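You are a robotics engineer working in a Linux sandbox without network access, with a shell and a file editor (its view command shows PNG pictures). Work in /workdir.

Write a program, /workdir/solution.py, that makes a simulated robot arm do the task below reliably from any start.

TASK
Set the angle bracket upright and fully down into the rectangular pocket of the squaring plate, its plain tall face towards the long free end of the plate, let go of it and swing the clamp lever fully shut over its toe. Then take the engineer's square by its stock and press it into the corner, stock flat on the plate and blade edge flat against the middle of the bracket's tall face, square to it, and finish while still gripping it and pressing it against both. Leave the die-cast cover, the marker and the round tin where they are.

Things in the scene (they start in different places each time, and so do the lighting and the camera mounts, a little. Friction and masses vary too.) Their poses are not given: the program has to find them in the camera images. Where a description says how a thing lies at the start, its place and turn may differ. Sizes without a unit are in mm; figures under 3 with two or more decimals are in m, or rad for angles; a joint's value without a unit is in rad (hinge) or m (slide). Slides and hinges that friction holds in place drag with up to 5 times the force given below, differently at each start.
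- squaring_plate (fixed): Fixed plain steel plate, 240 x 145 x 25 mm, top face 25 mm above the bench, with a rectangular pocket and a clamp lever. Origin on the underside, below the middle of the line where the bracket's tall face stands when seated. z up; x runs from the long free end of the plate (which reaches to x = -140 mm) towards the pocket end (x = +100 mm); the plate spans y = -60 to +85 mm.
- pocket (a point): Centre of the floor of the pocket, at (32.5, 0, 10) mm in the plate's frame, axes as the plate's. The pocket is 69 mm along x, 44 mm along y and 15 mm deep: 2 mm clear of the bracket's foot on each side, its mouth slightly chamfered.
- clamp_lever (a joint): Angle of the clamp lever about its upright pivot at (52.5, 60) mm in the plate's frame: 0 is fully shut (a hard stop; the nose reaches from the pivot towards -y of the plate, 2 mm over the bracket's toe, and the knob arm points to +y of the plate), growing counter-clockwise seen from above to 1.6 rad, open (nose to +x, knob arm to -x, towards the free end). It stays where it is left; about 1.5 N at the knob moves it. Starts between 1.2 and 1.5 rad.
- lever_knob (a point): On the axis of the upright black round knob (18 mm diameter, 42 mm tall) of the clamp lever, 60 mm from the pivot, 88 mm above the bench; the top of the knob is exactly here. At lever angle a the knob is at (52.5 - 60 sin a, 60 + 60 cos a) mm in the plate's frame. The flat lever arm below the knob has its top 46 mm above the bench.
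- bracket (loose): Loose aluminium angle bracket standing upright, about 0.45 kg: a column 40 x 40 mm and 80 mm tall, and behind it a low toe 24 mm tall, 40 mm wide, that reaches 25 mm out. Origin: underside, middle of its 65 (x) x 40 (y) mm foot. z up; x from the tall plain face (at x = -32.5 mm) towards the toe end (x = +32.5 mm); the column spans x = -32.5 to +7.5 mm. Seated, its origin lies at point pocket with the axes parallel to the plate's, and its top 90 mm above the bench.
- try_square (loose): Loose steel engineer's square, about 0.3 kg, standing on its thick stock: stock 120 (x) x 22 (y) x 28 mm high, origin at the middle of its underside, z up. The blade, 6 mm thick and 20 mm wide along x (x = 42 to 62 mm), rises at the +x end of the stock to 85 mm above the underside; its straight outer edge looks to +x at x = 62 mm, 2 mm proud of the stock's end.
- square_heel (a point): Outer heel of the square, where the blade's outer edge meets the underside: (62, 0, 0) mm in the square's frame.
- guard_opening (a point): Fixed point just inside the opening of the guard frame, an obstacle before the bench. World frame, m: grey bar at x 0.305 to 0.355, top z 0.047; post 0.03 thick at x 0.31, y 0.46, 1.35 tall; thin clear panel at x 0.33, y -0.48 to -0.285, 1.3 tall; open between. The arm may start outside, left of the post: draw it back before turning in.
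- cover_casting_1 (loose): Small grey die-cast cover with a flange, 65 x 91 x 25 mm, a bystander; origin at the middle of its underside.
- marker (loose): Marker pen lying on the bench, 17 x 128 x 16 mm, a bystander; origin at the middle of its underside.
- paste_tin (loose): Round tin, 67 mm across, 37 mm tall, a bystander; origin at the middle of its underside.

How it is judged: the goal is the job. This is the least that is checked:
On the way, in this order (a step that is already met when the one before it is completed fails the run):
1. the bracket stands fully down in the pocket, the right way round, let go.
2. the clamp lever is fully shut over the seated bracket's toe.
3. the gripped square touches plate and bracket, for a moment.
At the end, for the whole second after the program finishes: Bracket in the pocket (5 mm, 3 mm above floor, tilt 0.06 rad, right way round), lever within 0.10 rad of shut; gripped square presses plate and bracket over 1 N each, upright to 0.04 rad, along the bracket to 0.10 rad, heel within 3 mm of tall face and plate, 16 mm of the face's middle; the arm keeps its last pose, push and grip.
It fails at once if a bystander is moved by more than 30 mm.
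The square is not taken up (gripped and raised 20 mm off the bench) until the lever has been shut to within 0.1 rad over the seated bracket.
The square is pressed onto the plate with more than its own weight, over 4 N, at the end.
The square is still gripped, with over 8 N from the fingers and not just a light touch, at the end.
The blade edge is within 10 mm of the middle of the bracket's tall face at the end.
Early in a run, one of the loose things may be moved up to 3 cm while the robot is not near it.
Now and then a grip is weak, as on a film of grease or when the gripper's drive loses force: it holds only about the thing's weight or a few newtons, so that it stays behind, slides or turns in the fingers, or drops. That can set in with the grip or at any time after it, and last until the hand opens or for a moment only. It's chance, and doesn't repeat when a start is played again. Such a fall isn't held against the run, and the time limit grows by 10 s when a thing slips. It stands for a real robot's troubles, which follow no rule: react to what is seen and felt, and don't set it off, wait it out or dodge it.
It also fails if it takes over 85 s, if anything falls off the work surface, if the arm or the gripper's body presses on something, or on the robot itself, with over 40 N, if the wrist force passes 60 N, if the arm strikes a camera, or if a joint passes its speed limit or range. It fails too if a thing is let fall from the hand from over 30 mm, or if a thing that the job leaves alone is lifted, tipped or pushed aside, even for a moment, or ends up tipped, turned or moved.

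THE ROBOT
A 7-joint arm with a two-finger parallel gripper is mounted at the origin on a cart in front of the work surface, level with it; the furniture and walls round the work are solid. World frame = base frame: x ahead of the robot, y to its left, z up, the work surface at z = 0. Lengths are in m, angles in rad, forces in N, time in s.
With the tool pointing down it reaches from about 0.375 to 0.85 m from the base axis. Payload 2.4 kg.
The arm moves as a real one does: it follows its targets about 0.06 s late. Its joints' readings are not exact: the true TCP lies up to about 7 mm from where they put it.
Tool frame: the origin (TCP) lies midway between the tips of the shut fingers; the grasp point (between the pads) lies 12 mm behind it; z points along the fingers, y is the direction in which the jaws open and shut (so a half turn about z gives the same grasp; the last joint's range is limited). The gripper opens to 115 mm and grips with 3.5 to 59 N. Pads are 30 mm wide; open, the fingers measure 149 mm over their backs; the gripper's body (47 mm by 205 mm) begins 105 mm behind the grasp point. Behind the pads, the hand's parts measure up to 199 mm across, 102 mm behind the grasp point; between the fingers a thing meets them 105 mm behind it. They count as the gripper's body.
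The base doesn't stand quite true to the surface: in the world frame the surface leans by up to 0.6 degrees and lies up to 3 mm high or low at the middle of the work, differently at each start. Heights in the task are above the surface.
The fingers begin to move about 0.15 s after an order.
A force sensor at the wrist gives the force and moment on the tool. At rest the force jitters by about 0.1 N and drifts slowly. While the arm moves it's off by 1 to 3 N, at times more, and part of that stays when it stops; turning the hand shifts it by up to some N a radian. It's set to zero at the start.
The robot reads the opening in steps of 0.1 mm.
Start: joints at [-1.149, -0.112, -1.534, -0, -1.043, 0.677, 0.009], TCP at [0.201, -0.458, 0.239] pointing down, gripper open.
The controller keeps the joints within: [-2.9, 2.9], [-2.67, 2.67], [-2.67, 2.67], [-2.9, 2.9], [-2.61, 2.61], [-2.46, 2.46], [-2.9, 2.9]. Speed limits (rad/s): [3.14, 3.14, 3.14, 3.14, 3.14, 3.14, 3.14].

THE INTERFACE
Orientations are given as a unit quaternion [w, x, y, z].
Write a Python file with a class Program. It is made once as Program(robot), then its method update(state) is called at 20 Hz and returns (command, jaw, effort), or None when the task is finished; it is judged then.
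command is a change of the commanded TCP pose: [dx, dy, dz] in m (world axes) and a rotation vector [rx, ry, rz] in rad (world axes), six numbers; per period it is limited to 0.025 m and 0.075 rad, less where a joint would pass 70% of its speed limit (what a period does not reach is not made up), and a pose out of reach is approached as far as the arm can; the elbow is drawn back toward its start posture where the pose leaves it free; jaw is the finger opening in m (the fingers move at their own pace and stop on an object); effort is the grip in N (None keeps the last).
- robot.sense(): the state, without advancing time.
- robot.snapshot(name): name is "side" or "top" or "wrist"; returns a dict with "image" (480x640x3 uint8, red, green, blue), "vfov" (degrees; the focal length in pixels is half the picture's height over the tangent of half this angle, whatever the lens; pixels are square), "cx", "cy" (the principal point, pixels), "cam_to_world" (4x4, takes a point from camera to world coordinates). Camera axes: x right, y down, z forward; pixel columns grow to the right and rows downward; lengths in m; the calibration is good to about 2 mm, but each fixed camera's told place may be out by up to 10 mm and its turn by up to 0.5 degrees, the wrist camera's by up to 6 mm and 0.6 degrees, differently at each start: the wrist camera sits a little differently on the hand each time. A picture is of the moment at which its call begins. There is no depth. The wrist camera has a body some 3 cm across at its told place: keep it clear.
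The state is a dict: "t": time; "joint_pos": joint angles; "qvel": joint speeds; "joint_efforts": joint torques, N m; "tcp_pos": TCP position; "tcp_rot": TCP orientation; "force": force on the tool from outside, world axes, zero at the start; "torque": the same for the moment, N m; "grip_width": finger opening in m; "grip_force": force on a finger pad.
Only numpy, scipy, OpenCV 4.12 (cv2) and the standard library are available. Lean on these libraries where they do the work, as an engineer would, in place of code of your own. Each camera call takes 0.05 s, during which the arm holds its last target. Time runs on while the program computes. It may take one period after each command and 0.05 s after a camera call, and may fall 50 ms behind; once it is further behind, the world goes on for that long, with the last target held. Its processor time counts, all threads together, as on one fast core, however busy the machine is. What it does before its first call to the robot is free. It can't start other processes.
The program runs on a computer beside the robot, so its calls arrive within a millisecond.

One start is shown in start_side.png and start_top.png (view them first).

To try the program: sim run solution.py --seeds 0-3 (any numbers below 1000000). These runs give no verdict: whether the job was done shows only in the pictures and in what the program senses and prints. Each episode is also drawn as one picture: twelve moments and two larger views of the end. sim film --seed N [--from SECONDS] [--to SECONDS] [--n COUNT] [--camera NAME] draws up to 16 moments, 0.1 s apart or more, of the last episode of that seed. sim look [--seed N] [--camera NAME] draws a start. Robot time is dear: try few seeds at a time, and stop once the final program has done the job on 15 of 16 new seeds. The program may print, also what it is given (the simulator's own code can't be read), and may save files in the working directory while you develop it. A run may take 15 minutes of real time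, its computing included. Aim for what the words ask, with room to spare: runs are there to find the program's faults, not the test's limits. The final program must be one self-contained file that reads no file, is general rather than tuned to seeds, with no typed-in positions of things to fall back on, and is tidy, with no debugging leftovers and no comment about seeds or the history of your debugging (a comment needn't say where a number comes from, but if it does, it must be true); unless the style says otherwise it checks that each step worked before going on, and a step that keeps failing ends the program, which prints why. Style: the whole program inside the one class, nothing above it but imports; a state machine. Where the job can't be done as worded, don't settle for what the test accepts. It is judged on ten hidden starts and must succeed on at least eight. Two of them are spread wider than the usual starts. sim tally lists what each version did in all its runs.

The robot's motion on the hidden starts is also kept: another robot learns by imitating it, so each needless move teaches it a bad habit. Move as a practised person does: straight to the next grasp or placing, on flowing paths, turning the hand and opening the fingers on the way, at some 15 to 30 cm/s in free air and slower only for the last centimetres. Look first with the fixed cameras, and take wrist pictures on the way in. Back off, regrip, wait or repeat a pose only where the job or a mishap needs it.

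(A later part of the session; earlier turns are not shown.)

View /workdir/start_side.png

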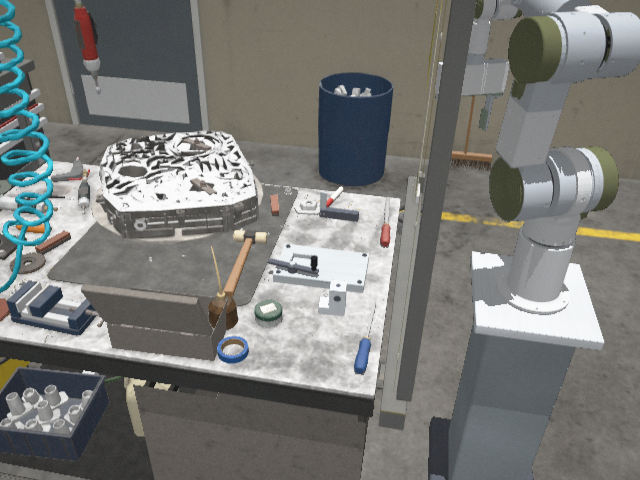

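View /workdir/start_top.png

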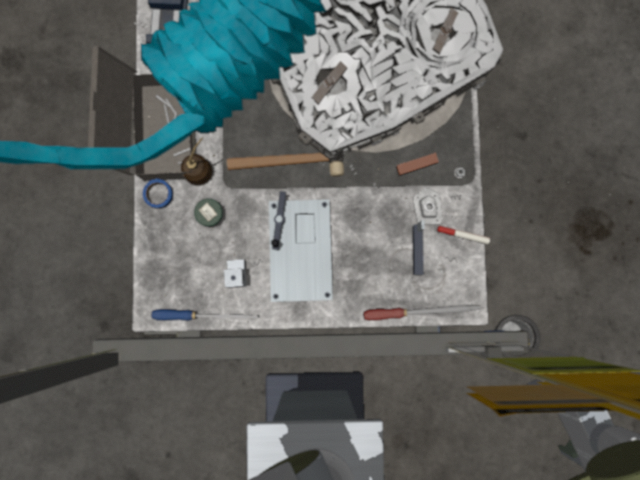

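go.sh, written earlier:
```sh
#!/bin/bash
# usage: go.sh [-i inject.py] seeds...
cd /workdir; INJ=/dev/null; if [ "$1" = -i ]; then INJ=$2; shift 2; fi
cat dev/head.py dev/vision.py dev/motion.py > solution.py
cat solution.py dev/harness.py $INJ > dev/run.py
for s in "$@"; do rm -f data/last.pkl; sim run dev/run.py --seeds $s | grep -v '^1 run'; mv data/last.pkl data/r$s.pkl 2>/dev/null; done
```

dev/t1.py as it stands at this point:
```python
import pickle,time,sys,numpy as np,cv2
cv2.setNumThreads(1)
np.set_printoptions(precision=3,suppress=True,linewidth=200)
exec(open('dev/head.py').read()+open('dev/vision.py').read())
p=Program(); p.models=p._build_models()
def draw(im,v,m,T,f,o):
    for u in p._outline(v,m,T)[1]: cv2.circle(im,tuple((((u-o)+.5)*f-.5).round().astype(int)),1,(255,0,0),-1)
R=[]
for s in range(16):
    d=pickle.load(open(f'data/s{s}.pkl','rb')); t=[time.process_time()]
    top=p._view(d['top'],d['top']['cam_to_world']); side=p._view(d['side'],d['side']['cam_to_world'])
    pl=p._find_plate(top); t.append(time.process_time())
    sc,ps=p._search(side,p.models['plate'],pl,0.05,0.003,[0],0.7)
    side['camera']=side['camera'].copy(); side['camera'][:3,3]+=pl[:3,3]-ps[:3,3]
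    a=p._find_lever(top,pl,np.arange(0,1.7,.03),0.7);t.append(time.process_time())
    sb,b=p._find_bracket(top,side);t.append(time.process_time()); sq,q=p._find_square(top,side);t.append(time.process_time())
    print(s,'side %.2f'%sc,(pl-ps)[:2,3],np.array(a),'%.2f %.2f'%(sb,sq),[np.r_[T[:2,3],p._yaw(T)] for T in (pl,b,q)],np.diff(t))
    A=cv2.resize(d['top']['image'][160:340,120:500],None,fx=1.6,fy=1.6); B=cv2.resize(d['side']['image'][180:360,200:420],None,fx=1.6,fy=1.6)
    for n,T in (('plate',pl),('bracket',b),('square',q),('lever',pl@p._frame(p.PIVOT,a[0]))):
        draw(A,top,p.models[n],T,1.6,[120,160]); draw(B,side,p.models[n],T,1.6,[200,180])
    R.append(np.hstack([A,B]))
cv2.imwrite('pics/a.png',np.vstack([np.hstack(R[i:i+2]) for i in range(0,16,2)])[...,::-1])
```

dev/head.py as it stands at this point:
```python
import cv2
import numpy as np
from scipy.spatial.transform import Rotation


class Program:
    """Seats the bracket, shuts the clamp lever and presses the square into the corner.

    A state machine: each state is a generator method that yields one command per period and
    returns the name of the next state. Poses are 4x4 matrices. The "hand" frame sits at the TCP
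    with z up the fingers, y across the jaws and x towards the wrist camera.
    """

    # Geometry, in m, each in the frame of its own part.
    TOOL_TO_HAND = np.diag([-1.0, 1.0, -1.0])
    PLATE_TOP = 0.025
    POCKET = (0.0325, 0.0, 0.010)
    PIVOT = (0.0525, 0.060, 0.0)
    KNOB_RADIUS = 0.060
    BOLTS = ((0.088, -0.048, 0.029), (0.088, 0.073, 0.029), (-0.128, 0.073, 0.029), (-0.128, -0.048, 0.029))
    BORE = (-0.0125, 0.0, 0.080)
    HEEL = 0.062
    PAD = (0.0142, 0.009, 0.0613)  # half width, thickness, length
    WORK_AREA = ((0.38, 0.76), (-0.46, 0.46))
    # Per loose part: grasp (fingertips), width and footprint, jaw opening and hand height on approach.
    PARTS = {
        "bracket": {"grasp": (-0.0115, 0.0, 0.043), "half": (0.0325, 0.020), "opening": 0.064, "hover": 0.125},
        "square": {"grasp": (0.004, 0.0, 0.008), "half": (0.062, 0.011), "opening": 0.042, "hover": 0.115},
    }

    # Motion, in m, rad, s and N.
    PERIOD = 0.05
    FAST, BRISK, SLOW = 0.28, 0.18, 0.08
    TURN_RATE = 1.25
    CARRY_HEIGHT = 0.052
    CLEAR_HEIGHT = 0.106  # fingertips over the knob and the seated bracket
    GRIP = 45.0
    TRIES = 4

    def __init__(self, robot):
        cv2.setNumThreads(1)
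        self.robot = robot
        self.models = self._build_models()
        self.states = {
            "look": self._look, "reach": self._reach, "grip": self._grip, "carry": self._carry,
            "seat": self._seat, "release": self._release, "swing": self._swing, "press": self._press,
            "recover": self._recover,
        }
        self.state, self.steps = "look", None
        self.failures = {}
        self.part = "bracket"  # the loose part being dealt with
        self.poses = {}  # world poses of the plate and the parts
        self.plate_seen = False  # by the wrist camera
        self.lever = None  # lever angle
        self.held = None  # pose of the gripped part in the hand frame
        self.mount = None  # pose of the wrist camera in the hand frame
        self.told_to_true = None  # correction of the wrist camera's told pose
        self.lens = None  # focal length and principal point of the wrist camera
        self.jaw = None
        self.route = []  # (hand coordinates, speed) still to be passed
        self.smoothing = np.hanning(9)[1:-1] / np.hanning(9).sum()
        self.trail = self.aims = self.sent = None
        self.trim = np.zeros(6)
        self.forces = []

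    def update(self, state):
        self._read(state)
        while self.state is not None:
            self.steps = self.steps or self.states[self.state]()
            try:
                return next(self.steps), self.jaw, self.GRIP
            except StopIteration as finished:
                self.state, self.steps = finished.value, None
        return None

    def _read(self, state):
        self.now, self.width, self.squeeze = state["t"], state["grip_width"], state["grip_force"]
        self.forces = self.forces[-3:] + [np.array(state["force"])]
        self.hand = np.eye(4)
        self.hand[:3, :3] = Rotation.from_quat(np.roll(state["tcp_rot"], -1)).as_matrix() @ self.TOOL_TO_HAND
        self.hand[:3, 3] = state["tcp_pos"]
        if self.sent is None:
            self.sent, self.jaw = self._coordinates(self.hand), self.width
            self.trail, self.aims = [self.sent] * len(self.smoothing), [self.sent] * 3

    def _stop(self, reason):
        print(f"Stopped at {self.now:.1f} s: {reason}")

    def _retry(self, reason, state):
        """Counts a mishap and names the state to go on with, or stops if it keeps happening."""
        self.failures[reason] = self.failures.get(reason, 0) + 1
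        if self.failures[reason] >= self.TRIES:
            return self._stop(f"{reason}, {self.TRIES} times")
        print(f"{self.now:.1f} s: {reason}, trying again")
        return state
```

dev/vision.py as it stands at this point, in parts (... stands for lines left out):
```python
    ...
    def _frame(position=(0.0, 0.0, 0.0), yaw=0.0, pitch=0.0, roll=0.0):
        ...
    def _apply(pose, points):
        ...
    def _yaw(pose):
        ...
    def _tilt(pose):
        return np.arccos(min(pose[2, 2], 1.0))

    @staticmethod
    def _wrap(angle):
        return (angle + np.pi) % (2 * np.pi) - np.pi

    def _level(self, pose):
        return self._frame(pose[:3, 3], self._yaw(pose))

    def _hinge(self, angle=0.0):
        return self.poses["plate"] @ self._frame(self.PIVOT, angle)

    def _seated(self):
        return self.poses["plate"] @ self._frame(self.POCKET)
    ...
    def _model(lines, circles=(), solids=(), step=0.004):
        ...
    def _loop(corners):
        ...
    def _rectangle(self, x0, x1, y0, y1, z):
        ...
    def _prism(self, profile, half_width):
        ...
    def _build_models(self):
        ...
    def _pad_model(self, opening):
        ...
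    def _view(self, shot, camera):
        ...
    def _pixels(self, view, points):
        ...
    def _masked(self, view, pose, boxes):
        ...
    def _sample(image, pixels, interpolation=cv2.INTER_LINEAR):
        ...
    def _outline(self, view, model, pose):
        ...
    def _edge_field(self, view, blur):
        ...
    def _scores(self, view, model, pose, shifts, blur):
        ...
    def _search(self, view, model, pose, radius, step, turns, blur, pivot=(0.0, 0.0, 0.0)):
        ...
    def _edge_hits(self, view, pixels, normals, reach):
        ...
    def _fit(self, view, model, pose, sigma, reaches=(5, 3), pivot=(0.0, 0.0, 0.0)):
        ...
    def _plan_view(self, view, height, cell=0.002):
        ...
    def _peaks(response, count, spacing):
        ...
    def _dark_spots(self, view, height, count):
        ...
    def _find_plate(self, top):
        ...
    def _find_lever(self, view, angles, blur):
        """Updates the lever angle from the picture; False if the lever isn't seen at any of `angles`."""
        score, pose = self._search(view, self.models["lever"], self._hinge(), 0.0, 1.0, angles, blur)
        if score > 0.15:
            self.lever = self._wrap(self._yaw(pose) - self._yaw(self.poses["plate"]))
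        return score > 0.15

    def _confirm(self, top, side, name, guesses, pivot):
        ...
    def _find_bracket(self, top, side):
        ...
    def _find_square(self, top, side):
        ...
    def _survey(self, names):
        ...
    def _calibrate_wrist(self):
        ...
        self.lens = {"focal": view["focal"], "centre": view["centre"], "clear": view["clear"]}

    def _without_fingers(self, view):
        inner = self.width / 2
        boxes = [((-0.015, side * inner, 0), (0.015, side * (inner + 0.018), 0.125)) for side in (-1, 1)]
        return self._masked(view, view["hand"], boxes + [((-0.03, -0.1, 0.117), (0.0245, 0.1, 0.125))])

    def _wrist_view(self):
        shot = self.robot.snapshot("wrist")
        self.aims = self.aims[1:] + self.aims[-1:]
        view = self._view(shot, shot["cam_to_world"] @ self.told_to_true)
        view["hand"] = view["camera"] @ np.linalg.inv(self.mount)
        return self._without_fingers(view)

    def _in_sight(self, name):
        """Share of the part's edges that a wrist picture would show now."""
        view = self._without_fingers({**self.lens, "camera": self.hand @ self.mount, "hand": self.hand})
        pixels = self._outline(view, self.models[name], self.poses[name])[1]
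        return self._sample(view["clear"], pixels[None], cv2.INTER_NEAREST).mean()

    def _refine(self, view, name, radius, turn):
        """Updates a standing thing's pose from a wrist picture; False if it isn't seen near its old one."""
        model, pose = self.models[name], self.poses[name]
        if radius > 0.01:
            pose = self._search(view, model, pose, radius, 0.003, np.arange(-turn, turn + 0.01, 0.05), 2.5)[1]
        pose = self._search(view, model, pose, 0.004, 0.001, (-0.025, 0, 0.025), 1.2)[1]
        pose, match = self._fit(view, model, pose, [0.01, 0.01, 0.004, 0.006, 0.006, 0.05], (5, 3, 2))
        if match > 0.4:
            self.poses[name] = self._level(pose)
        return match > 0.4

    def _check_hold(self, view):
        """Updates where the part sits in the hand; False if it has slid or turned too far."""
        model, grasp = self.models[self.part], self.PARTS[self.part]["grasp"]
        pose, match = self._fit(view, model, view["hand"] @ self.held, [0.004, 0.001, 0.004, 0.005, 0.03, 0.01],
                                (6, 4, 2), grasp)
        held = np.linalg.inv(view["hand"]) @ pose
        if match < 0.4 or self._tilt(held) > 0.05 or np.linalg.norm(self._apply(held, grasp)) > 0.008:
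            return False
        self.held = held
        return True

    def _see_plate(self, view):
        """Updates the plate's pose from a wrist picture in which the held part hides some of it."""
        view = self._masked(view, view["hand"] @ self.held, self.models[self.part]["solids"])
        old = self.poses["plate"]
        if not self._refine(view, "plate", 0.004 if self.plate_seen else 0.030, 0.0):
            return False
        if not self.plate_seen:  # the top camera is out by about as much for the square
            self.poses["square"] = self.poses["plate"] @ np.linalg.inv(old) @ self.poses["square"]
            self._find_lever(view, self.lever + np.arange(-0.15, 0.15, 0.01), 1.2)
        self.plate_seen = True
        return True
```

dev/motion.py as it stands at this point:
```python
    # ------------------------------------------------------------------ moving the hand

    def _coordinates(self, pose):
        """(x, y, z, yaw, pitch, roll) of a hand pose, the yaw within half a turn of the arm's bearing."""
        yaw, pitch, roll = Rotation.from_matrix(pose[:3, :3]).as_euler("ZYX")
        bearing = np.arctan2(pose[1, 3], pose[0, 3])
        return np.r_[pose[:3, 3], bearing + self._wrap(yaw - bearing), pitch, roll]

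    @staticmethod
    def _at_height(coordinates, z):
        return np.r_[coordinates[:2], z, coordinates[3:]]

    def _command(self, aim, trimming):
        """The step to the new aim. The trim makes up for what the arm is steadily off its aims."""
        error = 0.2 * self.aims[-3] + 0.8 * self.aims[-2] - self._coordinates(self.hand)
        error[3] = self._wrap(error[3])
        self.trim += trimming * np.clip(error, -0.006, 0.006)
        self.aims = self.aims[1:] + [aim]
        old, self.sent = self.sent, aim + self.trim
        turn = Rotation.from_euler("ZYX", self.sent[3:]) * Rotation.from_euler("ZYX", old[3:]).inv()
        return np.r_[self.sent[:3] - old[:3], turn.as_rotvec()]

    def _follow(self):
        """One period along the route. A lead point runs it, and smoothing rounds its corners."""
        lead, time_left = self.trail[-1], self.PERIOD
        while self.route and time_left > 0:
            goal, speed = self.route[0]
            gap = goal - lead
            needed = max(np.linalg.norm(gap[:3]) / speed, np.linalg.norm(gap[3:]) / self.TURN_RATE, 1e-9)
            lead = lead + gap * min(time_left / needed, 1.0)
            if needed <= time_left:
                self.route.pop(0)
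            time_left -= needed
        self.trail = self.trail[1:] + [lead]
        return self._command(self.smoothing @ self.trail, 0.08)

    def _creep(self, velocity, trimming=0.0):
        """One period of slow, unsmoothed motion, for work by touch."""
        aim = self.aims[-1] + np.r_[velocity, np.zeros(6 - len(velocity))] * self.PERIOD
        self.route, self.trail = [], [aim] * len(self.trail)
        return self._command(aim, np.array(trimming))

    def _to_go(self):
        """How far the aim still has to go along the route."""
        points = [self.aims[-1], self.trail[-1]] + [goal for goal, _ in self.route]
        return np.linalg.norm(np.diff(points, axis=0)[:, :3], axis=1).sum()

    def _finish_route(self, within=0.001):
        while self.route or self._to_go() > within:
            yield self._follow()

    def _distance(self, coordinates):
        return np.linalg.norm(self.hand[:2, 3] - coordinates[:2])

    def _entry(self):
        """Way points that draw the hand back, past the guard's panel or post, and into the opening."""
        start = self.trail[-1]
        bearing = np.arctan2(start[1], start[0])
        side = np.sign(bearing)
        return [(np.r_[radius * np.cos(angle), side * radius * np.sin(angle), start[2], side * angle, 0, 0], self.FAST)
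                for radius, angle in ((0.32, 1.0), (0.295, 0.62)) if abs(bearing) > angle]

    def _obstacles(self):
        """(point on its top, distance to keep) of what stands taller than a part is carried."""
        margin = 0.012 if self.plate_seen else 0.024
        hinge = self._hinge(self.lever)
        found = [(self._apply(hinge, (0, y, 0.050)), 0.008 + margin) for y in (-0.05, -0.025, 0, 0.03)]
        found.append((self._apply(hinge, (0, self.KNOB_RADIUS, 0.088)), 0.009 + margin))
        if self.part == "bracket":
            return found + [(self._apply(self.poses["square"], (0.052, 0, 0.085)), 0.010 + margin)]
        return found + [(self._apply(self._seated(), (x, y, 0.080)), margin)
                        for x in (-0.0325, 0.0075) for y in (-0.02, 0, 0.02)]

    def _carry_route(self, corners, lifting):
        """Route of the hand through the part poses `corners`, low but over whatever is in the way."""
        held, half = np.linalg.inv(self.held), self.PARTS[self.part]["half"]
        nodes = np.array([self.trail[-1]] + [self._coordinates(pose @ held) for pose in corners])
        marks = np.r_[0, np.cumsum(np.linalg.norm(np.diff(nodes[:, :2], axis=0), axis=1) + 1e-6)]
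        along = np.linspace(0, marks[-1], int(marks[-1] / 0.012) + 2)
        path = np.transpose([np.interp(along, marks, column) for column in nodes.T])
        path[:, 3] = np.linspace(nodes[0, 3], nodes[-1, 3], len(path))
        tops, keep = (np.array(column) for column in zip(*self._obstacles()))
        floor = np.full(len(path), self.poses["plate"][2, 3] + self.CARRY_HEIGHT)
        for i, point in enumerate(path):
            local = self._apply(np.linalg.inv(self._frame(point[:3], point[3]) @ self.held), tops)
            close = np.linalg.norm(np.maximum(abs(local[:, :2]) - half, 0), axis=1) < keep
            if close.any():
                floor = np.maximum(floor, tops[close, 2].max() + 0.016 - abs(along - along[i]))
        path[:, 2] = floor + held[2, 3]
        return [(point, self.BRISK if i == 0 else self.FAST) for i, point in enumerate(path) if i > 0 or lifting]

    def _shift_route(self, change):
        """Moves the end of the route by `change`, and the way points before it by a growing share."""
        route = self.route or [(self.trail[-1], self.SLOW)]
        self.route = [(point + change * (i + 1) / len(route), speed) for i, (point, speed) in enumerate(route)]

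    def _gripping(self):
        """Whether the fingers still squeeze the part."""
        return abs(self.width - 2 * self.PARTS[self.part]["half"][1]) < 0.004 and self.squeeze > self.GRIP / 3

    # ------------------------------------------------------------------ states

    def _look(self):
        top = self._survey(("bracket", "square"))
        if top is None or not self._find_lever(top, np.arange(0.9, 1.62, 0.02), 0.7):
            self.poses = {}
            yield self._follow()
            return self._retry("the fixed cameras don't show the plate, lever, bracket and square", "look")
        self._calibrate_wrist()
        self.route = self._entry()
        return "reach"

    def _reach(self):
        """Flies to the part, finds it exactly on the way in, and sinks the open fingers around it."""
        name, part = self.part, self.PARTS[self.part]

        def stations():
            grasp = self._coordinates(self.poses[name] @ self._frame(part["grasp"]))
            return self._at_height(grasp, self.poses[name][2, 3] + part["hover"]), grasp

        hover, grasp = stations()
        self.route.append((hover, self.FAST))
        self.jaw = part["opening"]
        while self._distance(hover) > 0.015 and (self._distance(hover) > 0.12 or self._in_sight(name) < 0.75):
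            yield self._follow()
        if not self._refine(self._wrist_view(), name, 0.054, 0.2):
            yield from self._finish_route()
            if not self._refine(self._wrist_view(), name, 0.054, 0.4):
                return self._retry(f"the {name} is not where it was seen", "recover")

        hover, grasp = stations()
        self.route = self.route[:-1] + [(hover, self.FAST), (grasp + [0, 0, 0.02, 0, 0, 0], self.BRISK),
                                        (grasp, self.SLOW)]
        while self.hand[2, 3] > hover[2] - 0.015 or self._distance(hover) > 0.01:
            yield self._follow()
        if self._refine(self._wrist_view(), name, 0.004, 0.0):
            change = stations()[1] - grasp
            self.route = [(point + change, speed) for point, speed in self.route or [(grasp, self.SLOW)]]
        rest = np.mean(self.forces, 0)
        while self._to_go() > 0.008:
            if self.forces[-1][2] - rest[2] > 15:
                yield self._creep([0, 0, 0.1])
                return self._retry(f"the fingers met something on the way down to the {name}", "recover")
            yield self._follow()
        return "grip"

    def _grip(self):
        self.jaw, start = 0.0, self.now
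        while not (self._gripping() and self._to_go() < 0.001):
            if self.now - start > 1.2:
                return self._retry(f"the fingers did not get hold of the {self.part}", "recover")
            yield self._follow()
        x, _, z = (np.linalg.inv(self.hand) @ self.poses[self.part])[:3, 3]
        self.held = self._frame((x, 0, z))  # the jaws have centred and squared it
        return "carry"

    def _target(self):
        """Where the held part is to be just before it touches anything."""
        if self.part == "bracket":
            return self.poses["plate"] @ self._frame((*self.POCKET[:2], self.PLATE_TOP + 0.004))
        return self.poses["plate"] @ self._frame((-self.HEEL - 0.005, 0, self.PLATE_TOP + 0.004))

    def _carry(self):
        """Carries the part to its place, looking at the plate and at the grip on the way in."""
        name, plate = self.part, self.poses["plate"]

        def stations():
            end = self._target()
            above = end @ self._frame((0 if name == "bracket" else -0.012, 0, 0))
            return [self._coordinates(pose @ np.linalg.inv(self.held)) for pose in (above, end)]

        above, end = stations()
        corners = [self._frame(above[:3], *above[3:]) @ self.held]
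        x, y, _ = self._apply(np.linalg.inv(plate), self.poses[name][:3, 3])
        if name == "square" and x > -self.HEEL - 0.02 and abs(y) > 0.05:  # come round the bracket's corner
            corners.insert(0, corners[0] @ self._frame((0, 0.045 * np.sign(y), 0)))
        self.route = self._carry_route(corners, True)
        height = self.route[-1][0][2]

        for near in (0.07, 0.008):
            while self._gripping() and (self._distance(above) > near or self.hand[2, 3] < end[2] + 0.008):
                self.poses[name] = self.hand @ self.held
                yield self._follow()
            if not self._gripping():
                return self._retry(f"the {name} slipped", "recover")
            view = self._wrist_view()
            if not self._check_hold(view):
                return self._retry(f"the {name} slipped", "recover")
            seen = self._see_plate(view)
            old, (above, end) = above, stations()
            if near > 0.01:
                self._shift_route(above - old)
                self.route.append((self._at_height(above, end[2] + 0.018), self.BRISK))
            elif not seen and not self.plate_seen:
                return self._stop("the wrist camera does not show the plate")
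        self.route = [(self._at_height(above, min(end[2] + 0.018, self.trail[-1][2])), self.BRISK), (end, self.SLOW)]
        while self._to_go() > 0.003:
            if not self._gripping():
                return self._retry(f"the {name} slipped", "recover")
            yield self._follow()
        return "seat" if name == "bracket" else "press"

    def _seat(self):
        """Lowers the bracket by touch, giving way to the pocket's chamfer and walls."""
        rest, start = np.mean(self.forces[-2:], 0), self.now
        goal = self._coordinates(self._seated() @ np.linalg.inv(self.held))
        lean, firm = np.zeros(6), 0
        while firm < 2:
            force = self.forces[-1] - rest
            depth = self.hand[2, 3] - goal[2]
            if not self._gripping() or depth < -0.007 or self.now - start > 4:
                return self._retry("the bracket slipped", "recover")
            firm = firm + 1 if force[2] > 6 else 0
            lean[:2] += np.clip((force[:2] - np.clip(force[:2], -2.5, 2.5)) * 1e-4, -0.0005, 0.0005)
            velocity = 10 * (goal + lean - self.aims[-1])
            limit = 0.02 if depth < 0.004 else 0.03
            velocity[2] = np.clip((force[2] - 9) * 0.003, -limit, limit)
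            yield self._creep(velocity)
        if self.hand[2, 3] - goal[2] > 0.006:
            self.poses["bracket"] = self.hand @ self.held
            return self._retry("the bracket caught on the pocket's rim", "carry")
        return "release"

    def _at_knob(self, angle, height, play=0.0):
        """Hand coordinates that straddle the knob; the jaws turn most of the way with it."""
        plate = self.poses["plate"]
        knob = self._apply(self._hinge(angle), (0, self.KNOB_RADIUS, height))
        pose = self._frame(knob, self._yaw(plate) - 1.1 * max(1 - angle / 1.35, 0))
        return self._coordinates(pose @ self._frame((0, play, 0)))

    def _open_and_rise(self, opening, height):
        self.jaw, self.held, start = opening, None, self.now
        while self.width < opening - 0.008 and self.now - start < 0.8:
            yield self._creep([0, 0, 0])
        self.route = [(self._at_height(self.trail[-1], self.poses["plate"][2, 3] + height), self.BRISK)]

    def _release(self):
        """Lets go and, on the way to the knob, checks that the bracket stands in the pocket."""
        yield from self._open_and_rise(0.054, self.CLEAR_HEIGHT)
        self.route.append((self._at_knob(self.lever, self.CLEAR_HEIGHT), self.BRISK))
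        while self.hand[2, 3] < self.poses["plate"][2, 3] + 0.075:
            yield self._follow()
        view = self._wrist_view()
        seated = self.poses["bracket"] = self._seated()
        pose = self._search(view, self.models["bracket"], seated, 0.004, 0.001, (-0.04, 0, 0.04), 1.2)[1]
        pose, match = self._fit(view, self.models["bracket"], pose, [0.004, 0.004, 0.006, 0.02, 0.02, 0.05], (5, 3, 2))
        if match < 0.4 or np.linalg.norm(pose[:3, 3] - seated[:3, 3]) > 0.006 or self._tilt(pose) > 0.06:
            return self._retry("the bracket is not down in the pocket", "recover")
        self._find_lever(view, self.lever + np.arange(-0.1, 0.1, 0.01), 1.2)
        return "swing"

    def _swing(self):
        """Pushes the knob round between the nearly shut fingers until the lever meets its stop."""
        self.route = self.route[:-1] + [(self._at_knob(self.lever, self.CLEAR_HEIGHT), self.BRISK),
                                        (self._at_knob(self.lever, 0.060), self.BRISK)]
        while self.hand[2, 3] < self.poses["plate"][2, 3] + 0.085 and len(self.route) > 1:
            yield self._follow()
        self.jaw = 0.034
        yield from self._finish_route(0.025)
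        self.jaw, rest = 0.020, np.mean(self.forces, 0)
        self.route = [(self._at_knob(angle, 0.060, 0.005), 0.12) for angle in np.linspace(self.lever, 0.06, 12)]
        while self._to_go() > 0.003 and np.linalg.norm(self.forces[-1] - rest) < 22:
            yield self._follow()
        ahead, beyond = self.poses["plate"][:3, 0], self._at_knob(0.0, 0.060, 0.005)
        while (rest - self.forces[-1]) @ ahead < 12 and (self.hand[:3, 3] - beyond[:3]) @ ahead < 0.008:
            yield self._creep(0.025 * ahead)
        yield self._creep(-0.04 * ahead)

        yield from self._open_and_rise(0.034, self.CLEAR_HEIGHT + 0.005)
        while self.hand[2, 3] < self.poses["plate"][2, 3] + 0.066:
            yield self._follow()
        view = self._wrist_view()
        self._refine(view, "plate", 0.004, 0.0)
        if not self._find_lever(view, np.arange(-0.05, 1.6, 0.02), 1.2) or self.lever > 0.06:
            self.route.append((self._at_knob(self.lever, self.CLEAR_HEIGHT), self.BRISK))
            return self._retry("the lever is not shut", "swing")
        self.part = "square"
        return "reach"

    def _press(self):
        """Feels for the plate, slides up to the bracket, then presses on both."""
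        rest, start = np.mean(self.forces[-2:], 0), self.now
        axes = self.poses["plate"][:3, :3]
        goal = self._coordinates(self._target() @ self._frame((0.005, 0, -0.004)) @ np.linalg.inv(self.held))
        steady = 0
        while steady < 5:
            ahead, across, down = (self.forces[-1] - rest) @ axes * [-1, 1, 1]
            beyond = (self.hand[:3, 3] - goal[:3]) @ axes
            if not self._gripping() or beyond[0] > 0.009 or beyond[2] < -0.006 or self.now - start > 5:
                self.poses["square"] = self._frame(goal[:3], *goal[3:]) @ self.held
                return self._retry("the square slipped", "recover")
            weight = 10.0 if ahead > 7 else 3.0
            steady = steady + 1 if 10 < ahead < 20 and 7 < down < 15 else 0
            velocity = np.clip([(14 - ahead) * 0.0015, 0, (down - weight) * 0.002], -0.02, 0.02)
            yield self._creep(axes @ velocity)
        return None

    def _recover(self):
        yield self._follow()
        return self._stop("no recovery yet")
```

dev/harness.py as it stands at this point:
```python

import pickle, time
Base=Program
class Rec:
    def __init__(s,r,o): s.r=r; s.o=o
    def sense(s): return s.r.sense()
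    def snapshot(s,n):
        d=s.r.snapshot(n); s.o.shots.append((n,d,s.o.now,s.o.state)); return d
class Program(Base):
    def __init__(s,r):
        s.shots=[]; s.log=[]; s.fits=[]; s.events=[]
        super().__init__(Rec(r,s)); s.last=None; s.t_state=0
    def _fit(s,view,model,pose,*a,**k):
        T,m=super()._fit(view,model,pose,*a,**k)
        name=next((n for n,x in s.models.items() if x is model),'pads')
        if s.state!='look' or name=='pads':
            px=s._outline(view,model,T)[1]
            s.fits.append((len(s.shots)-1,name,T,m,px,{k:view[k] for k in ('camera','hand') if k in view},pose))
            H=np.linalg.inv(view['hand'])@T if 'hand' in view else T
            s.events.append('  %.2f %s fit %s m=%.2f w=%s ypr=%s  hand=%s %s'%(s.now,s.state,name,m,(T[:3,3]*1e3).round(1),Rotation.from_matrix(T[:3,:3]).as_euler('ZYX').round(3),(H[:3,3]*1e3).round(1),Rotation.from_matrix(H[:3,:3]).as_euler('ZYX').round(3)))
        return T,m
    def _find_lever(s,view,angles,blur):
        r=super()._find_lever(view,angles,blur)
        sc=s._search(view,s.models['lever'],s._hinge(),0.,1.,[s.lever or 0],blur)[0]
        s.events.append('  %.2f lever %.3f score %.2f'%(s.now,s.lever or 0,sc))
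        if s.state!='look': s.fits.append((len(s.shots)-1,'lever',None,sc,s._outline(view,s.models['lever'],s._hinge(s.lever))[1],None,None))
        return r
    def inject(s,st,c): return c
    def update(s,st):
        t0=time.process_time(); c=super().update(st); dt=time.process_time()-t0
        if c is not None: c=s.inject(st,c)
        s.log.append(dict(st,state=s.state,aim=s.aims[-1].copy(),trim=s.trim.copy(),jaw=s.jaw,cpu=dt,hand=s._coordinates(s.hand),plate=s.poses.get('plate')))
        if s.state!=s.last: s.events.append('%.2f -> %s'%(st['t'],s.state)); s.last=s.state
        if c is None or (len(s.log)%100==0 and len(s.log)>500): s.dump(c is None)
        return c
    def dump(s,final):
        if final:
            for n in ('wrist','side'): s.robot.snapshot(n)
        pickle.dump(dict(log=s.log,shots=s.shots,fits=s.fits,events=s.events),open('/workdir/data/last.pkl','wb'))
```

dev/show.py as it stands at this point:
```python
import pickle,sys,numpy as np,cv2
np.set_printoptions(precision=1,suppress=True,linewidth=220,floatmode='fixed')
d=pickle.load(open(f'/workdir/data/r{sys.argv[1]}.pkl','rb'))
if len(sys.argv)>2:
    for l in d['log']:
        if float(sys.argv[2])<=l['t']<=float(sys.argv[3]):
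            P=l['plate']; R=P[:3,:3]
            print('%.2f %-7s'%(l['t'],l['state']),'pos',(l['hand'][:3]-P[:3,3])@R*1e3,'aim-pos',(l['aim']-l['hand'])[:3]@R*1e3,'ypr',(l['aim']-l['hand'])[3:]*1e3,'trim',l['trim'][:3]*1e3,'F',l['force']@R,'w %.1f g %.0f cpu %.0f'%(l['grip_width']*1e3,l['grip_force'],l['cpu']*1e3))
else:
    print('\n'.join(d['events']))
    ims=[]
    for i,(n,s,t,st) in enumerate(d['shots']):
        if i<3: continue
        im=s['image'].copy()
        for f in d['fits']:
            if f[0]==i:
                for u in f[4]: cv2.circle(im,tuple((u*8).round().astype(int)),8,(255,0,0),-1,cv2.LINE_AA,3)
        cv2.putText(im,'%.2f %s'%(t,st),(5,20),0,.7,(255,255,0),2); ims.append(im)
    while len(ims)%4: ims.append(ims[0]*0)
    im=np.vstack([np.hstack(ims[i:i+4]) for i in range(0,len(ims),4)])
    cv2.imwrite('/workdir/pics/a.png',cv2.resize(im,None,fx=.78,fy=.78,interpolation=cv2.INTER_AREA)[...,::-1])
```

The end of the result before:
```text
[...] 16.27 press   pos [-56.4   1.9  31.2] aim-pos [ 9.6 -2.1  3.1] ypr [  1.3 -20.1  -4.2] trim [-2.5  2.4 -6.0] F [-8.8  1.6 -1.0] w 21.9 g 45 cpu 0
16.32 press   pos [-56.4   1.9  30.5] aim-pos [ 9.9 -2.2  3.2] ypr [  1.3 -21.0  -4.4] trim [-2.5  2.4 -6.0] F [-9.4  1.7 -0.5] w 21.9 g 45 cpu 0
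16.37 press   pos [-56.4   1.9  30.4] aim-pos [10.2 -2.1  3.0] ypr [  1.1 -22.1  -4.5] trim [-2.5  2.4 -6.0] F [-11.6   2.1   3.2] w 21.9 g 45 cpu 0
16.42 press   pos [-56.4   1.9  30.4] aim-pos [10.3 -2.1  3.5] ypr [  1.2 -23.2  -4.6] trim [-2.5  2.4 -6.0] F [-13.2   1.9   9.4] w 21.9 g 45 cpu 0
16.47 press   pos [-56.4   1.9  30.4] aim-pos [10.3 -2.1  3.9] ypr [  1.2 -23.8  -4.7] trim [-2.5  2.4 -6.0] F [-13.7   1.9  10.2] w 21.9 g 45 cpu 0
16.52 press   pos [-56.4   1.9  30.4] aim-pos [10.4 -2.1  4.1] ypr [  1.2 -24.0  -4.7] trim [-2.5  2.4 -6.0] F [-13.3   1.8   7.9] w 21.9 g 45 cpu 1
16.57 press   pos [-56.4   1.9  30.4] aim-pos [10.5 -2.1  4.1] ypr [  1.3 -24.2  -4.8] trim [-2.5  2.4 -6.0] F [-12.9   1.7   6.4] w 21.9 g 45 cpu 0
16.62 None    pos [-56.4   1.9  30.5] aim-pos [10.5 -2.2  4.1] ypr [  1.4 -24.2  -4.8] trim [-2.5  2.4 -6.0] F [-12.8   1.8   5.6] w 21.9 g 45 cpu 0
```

```bash
cd /workdir; python3 - <<'E'
s=open('dev/head.py').read()
s=s.replace('(0.004, 0.0, 0.008)','(0.004, 0.0, 0.010)')
s=s.replace('''    GRIP = 45.0
''','''    KNOB_OPENING = 0.032
    GRIP = 45.0
    BLUR_LAG = 0.010  # a picture taken on the move shows the scene about this much earlier
''')
s=s.replace('''            "recover": self._recover,''','''            "set_down": self._set_down, "recover": self._recover,''')
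s=s.replace('''self.forces[-3:] + [np.array(state["force"])]''','''self.forces[-11:] + [np.array(state["force"])]''')
s=s.replace('''        if self.sent is None:
            self.sent, self.jaw = self._coordinates(self.hand), self.width
''','''        self.readings = self.readings[-1:] + [(self.now, self._coordinates(self.hand))]
        if self.sent is None:
            self.sent, self.jaw = self.readings[-1][1], self.width
''')
s=s.replace("        self.forces = []\n","        self.forces, self.readings = [], []\n")
open('dev/head.py','w').write(s)

s=open('dev/vision.py').read()
s=s.replace("self._hinge(), 0.0, 1.0, angles, blur)","self._hinge(), 0.002, 0.001, angles, blur)")
a=s.index("    def _wrist_view"); 
s=s[:a]+'''    def _wrist_view(self):
        shot = self.robot.snapshot("wrist")
        self.aims = self.aims[1:] + self.aims[-1:]
        (before, old), (now, new) = self.readings
        earlier = new - (new - old) * self.BLUR_LAG / (now - before)
        rewind = self._frame(earlier[:3], *earlier[3:]) @ np.linalg.inv(self.hand)
        view = self._view(shot, rewind @ shot["cam_to_world"] @ self.told_to_true)
        view["hand"] = view["camera"] @ np.linalg.inv(self.mount)
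        return self._without_fingers(view)

    def _in_sight(self, name):
        """Share of the part's edges that a wrist picture would show now."""
        view = self._without_fingers({**self.lens, "camera": self.hand @ self.mount, "hand": self.hand})
        pixels = self._outline(view, self.models[name], self.poses[name])[1]
        return self._sample(view["clear"], pixels[None], cv2.INTER_NEAREST).mean()

    def _locate(self, view, name, pose, radius=0.0, turn=0.0, spread=(0.004, 0.006)):
        """A thing's pose near the given one, and the match. `spread`: doubt about its height and tilt."""
        model, (height, tilt) = self.models[name], spread
        if radius:
            pose = self._search(view, model, pose, radius, 0.003, np.arange(-turn, turn + 0.01, 0.05), 2.5)[1]
        pose = self._search(view, model, pose, 0.004, 0.001, (-0.025, 0, 0.025), 1.2)[1]
        return self._fit(view, model, pose, [0.01, 0.01, height, tilt, tilt, 0.05], (5, 3, 2))

    def _refine(self, view, name, radius=0.0, turn=0.0):
        """Updates a thing's pose from a wrist picture; False if it isn't seen near its old one."""
        pose, match = self._locate(view, name, self.poses[name], radius, turn)
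        if match > self.MATCH:
            self.poses[name] = self._level(pose)
        return match > self.MATCH

    def _see_plate(self, view):
        """Updates the plate's pose from a wrist picture in which the held bracket hides some of it."""
        view = self._masked(view, view["hand"] @ self.held, self.models["bracket"]["solids"])
        old = self.poses["plate"]
        if self._refine(view, "plate", 0.0 if self.plate_seen else 0.030) and not self.plate_seen:
            self.poses["square"] = self.poses["plate"] @ np.linalg.inv(old) @ self.poses["square"]
            self.plate_seen = True

    def _see_hold(self, view):
        """Updates where the part sits in the hand; False if it isn't seen in a hold fit to work with."""
        model, grasp = self.models[self.part], self.PARTS[self.part]["grasp"]

        def fit(pose):
            return self._fit(view, model, pose, [0.004, 0.001, 0.004, 0.005, 0.03, 0.01], (6, 4, 2), grasp)

        pose, match = fit(view["hand"] @ self.held)
        if match < self.MATCH + 0.1:  # it may have slid or turned between the pads
            slides = np.stack(np.meshgrid(np.arange(-0.016, 0.017, 0.002), [0], np.arange(-0.034, 0.011, 0.002)), -1)
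            slides, trials = slides.reshape(-1, 3) @ view["hand"][:3, :3].T, []
            for pitch in np.arange(-0.4, 0.41, 0.04):
                trial = view["hand"] @ self._frame(pitch=pitch) @ self._frame(-np.array(grasp))
                scores = self._scores(view, model, trial, slides, 2.5)
                trial[:3, 3] += slides[scores.argmax()]
                trials.append((scores.max(), trial))
            fits = [fit(trial) for _, trial in sorted(trials, key=lambda entry: -entry[0])[:3]]
            pose, match = max(fits + [(pose, match)], key=lambda entry: entry[1])
        if match > self.MATCH:
            self.held = self._level(np.linalg.inv(view["hand"]) @ pose, grasp)
        return match > self.MATCH

    def _find_fallen(self, view):
        """Looks widely for the part, standing or leaning on the bench or the plate; False if not seen."""
        model, last = self.models[self.part], self.poses[self.part]
        bench, middle = self.poses["plate"][2, 3], np.array([0, 0, 0.03])
        leans = [(0, 0), (0.2, 0), (-0.2, 0), (0, 0.25), (0, -0.25)]
        best = (None, 0.0)
        for poses, turn in (([(0, 0, 0), (self.PLATE_TOP, 0, 0)], 0.6), ([(0.015, *lean) for lean in leans], 0.6),
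                            ([(0, 0, 0), (self.PLATE_TOP, 0, 0)], np.pi)):
            for height, pitch, roll in poses:
                trials = [self._search(view, model, self._frame((*last[:2, 3], bench + height) + middle, yaw, pitch, roll)
                                       @ self._frame(-middle), 0.075, 0.003, [0], 2.5)
                          for yaw in self._yaw(last) + np.arange(-turn, turn, 0.1)]
                pose = max(trials, key=lambda entry: entry[0])[1]
                for _ in range(2):
                    pose, match = self._fit(view, model, pose, [0.01, 0.01, 0.008, 0.08, 0.08, 0.1], (8, 5, 3, 2), middle)
                best = max(best, (pose, match), key=lambda entry: entry[1])
            if best[1] > self.MATCH + 0.15:
                break
        if best[1] > self.MATCH:
            self.poses[self.part] = self._level(best[0], middle)
        return best[1] > self.MATCH

'''
s=s.replace('''    def _level(self, pose):
        return self._frame(pose[:3, 3], self._yaw(pose))
''','''    def _level(self, pose, pivot=(0.0, 0.0, 0.0)):
        """The pose without its tilt, where that is too slight to tell from measuring error."""
        if self._tilt(pose) > 0.025:
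            return pose
        return self._frame(self._apply(pose, pivot), self._yaw(pose)) @ self._frame(-np.array(pivot))
''')
open('dev/vision.py','w').write(s)
s=open('dev/head.py').read()
s=s.replace("    TRIES = 4\n","    MATCH = 0.4  # share of a model's edges that must be found for it to count as seen\n    TRIES = 4\n")
open('dev/head.py','w').write(s)

s=open('dev/motion.py').read()
s=s.replace("- self._coordinates(self.hand)\n        error[3]","- self.readings[-1][1]\n        error[3]")
s=s.replace("def _follow(self):","def _follow(self, limit=FAST):").replace("np.linalg.norm(gap[:3]) / speed,","np.linalg.norm(gap[:3]) / min(speed, limit),")
s=s.replace('''        return self._command(self.smoothing @ self.trail, 0.08)
''','''        aim = self.smoothing @ self.trail
        slow = np.linalg.norm(aim - self.aims[-3]) < 0.008
        return self._command(aim, 0.1 if slow else 0.05 if self.now < 2.5 else 0.01)
''')
a=s.index("    def _gripping")
s=s[:a]+'''    def _holding(self):
        """Whether the part is still between the fingers."""
        return abs(self.width - 2 * self.PARTS[self.part]["half"][1]) < 0.003

    def _squeezing(self):
        return self._holding() and self.squeeze > self.GRIP / 2

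    def _let_go(self, opening):
        self.jaw, self.held, start = opening, None, self.now
        while self.width < opening - 0.010 and self.now - start < 1.0:
            yield self._creep([0, 0, 0])

    def _rise(self, height):
        self.route = [(self._at_height(self.trail[-1], self.poses["plate"][2, 3] + height), self.BRISK)]

    # ------------------------------------------------------------------ states

    def _look(self):
        top = self._survey(("bracket", "square"))
        if top is None or not self._find_lever(top, np.arange(0.9, 1.62, 0.02), 0.7):
            self.poses = {}
            yield self._follow()
            return self._retry("the fixed cameras don't show the plate, lever, bracket and square", "look")
        self._calibrate_wrist()
        self.route = self._entry()
        return "reach"

    def _reach(self):
        """Flies to the part, finds it exactly on the way in, and sinks the open fingers around it."""
        name, part = self.part, self.PARTS[self.part]

        def stations():
            grasp = self.poses[name] @ self._frame(part["grasp"])
            return [self._coordinates(grasp @ self._frame((0, 0, up))) for up in (part["hover"], 0.02, 0)]

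        hover = stations()[0]
        self.route.append((hover, self.FAST))
        self.jaw = part["opening"]
        while self._distance(hover) > 0.015 and (self._distance(hover) > 0.075 or self._in_sight(name) < 0.7):
            yield self._follow(self.BRISK if self._distance(hover) < 0.16 else self.FAST)
        if not self._refine(self._wrist_view(), name, 0.054, 0.2):
            yield from self._finish_route()
            if not self._refine(self._wrist_view(), name, 0.054, 0.4):
                return self._retry(f"the {name} is not where it was seen", "recover")

        self.route = self.route[:-1] + list(zip(stations(), (self.BRISK, self.BRISK, self.SLOW)))
        rest = np.mean(self.forces, 0)
        while self._to_go() > 0.010:
            if min(force[2] for force in self.forces[-2:]) - rest[2] > 10:
                yield self._creep([0, 0, 0.1])
                return self._retry(f"the fingers met something on the way down to the {name}", "recover")
            yield self._follow()
        return "grip"

    def _grip(self):
        self.jaw, start = 0.0, self.now
        while not (self._squeezing() and self._to_go() < 0.001):
            if self.now - start > 0.9:
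                return self._retry(f"the fingers did not get a firm hold of the {self.part}", "recover")
            yield self._follow()
        x, _, z = (np.linalg.inv(self.hand) @ self.poses[self.part])[:3, 3]
        self.held = self._frame((x, 0, z))  # the jaws have centred and squared it
        return "carry"

    def _placing(self, back, up):
        """Hand coordinates that put the held part over its place, `up` above the plate's top."""
        x = self.POCKET[0] if self.part == "bracket" else -self.HEEL - back
        return self._coordinates(self.poses["plate"] @ self._frame((x, 0, self.PLATE_TOP + up))
                                 @ np.linalg.inv(self.held))

    def _carry_until(self, arrived, limit):
        """Follows the route; False if the part is lost on the way."""
        while self._holding() and not arrived():
            if self.squeeze > 1:
                self.poses[self.part] = self.hand @ self.held
            yield self._follow(limit)
        return self._holding()

    def _carry(self):
        """Carries the part to just short of its place, looking at the plate and the hold on the way in."""
        name, lost = self.part, f"the {self.part} slipped out of the fingers"
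        above = self._placing(0.017, 0.024)
        corners = [above]
        x, y, _ = self._apply(np.linalg.inv(self.poses["plate"]), self.poses[name][:3, 3])
        if name == "square" and x > -self.HEEL - 0.02 and abs(y) > 0.05:  # come round the bracket's corner
            corners.insert(0, above + np.r_[0.045 * np.sign(y) * self.poses["plate"][:3, 1], 0, 0, 0])
        self.route = self._carry_route(corners)

        def near(distance):
            return lambda: self._distance(above) < distance and self._to_go() < distance

        if not self.plate_seen:
            if not ((yield from self._carry_until(near(0.12), self.FAST))
                    and (yield from self._carry_until(near(0.04), self.BRISK))):
                return self._retry(lost, "recover")
            view = self._wrist_view()
            self._see_hold(view)
            self._see_plate(view)
            self._shift_route(self._placing(0.017, 0.024) - above)
            above = self._placing(0.017, 0.024)
        end = self._placing(0.004, 0.003)
        self.route += [(above, self.BRISK), (end, self.SLOW)]
        if not (yield from self._carry_until(lambda: self._to_go() < 0.016, self.FAST)):
            return self._retry(lost, "recover")

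        view = self._wrist_view()
        if not self._see_hold(view):
            return self._retry(f"the {name} has turned in the fingers", "set_down")
        if name == "bracket":
            self._see_plate(view)
            if not self.plate_seen:
                return self._stop("the wrist camera does not show the plate")
        change = self._placing(0.004, 0.003) - end
        if np.linalg.norm(change[:3]) > 0.006 or np.linalg.norm(change[3:]) > 0.03:
            self.route = [(self._placing(0.010, 0.012), self.SLOW), (end + change, self.SLOW)]
        else:
            self._shift_route(change)
        if not (yield from self._carry_until(lambda: self._to_go() < 0.004, self.FAST)):
            return self._retry(lost, "recover")
        return "seat" if name == "bracket" else "press"

    def _seat(self):
        """Lowers the bracket by touch, giving way to the pocket's chamfer and walls."""
        rest, start = np.mean(self.forces, 0), self.now
        goal = self._placing(0, self.POCKET[2] - self.PLATE_TOP)
        give, height, firm = np.zeros(6), 1.0, 0
        while firm < 2 and height > -0.006 and self._holding() and self.now - start < 3:
            force, height = self.forces[-1] - rest, self.hand[2, 3] - goal[2]
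            firm = firm + 1 if force[2] > 6 else 0
            give[:2] += np.clip((force[:2] - np.clip(force[:2], -2.5, 2.5)) * 2e-4, -0.001, 0.001)
            velocity = 10 * (goal + give - self.aims[-1])
            velocity[2] = np.clip((force[2] - 8) * 0.004, -0.035 if height > 0.003 else -0.022, 0.01)
            yield self._creep(velocity, [0.1, 0.1, 0, 0.1, 0.1, 0.1] if force[2] < 3 else 0.0)
        if height > 0.007 and self._squeezing():
            self.poses["bracket"] = self.hand @ self.held
            return self._retry("the bracket caught on the pocket's rim", "carry")
        return "release"

    def _release(self):
        """Lets go of the bracket and checks that it stands down in the pocket."""
        yield from self._let_go(0.054)
        view, seated = self._wrist_view(), self._seated()
        pose, match = self._locate(view, "bracket", seated, spread=(0.006, 0.02))
        self.poses["bracket"] = seated
        if match < self.MATCH or np.linalg.norm(pose[:3, 3] - seated[:3, 3]) > 0.007 or self._tilt(pose) > 0.06:
            return self._retry("the bracket is not down in the pocket", "recover")
        self._find_lever(view, self.lever + np.arange(-0.15, 0.15, 0.01), 1.2)
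        self._rise(self.CLEAR_HEIGHT)
        return "swing"

    def _at_knob(self, angle, height, pushing=False):
        """Hand coordinates that straddle the knob; the jaws turn most of the way with it."""
        knob = self._apply(self._hinge(angle), (0, self.KNOB_RADIUS, height))
        pose = self._frame(knob, self._yaw(self.poses["plate"]) - 1.1 * max(1 - angle / 1.35, 0))
        return self._coordinates(pose @ self._frame((0, pushing * (self.KNOB_OPENING / 2 - 0.009), 0)))

    def _swing(self):
        """Pushes the knob round with the inside of one finger until the lever meets its stop."""
        plate, height = self.poses["plate"], 0.063
        self.route += [(self._at_knob(self.lever, z), self.BRISK) for z in (self.CLEAR_HEIGHT, height)]
        while self.route or self._to_go() > 0.012:
            if self.hand[2, 3] > plate[2, 3] + 0.080:
                self.jaw = self.KNOB_OPENING
            yield self._follow()
        rest = np.mean(self.forces, 0)
        self.route = [(self._at_knob(angle, height, True), 0.12) for angle in np.linspace(self.lever, 0.03, 12)]
        while self._to_go() > 0.004 and np.linalg.norm(self.forces[-1] - rest) < 22:
            yield self._follow()
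        ahead, shut = plate[:3, 0], self._at_knob(0.0, height, True)
        drag = np.linalg.norm(np.median(self.forces[-8:], 0)[:2] - rest[:2])
        while (rest - self.forces[-1]) @ ahead < drag + 4.5 and (self.hand[:3, 3] - shut[:3]) @ ahead < 0.008:
            yield self._creep(0.045 * ahead)

        seen = self._find_lever(self._wrist_view(), np.arange(-0.04, 1.6, 0.02), 1.2)
        self.route = [(self._at_knob(max(self.lever, 0) * seen, z), self.BRISK) for z in (height, self.CLEAR_HEIGHT)]
        while self.route:
            yield self._follow()
        if not seen or self.lever > 0.05:
            return self._retry("the lever is not shut", "swing")
        self.part = "square"
        return "reach"

    def _press(self):
        """Slides the square up to the bracket, presses it on bracket and plate, and checks the result."""
        rest, start = np.mean(self.forces, 0), self.now
        axes, goal = self.poses["plate"][:3, :3], self._placing(0, 0)
        steady, touched = 0, False
        while steady < 5:
            ahead, _, down = (self.forces[-1] - rest) @ axes * [-1, 1, 1]
            beyond = (self.hand[:3, 3] - goal[:3]) @ axes
            if not self._squeezing() or beyond[0] > 0.010 or beyond[2] < -0.008 or self.now - start > 4:
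                break
            touched = touched or ahead > 6
            steady = steady + 1 if 10 < ahead < 20 and 9 < down < 18 else 0
            velocity = [np.clip((14 - ahead) * 0.003, -0.03, 0.03), -3 * beyond[1],
                        np.clip((down - (13 if touched else 2)) * 0.0012 - 0.01 * (down < 1), -0.02, 0.01)]
            yield self._creep(axes @ velocity, [0, 0, 0, 0.2, 0.25, 0.25])
        else:
            if self._in_corner(self._wrist_view()):
                return None
        self.poses["square"] = self._frame(goal[:3], *goal[3:]) @ self.held
        yield self._creep(np.r_[self.hand[:3, 3] - self.aims[-1][:3] + self.trim[:3] * 0] / self.PERIOD)
        return self._retry("the square gave way in the fingers", "recover")

    def _in_corner(self, view):
        """Whether the picture shows the square, held clear of the fingertips, up against the bracket."""
        if not self._see_hold(view) or self.held[2, 3] > -0.004 or self._tilt(self.held) > 0.04:
            return False
        heel = self._apply(np.linalg.inv(self.poses["plate"]) @ view["hand"] @ self.held, (self.HEEL, 0, 0))
        return -0.004 < heel[0] < 0.009 and abs(heel[1]) < 0.007

    def _set_down(self):
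        """Stands a badly held part on the free end of the plate, by touch."""
        spot = self._coordinates(self.poses["plate"] @ self._frame((-0.085, 0, 0)))
        height = self.hand[2, 3] + 0.025
        self.route = [(self._at_height(point, height), self.BRISK) for point in (self.aims[-1], spot)]
        yield from self._finish_route()
        rest = np.mean(self.forces, 0)
        while self._holding() and self.forces[-1][2] - rest[2] < 5 and self.hand[2, 3] > spot[2] + 0.030:
            yield self._creep([0, 0, -0.04])
        self.poses[self.part] = self.hand @ self.held
        return "recover"

    def _recover(self):
        """Opens the hand, looks down at where the part was last known to be, and goes for it afresh."""
        name, part = self.part, self.PARTS[self.part]
        if self._holding():
            yield from self._let_go(part["opening"])
        self.jaw, self.held = part["opening"], None
        last = self.poses[name]
        height = self.poses["plate"][2, 3] + 0.150
        self._rise(0.150)
        self.route.append((self._at_height(self._coordinates(self._frame(last[:3, 3], self._yaw(last))
                                                              @ self._frame((-0.02, 0, 0))), height), self.FAST))
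        yield from self._finish_route(0.003)
        if not self._find_fallen(self._wrist_view()):
            return self._stop(f"the {name} is not to be seen standing anywhere near")
        return "reach"
'''
s=s.replace("def _carry_route(self, corners, lifting):","def _carry_route(self, corners):").replace("through the part poses `corners`, low","through `corners` that carries the part low")
s=s.replace('''        held, half = np.linalg.inv(self.held), self.PARTS[self.part]["half"]
        nodes = np.array([self.trail[-1]] + [self._coordinates(pose @ held) for pose in corners])''','''        half, nodes = self.PARTS[self.part]["half"], np.array([self.trail[-1]] + corners)''')
s=s.replace("floor + held[2, 3]","floor - self.held[2, 3]").replace(" if i > 0 or lifting]","]")
open('dev/motion.py','w').write(s)
s=open('dev/head.py').read()
s=s.replace('"hover": 0.125','"hover": 0.080').replace('"hover": 0.115','"hover": 0.102').replace("jaw opening and hand height on approach","jaw opening and height above it on approach")
open('dev/head.py','w').write(s)
s=open('dev/harness.py').read()
s=s.replace("t0=time.process_time(); c=super().update(st); dt=time.process_time()-t0","""t0=time.process_time(); c=super().update(st); dt=time.process_time()-t0
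        if c is None:
            s.t_state+=1
            if s.t_state<22: c=(np.zeros(6),s.jaw,None)""")
s=s.replace("def update(s,st):","def update(s,st):")
open('dev/harness.py','w').write(s)
s=open('dev/show.py').read()
s=s.replace("l['state'])","str(l['state']))")
open('dev/show.py','w').write(s)
E
dev/go.sh 11; python3 dev/show.py 11; python3 dev/show.py 11 3 20 | cut -c1-175 | awk 'NR%2==0'
```

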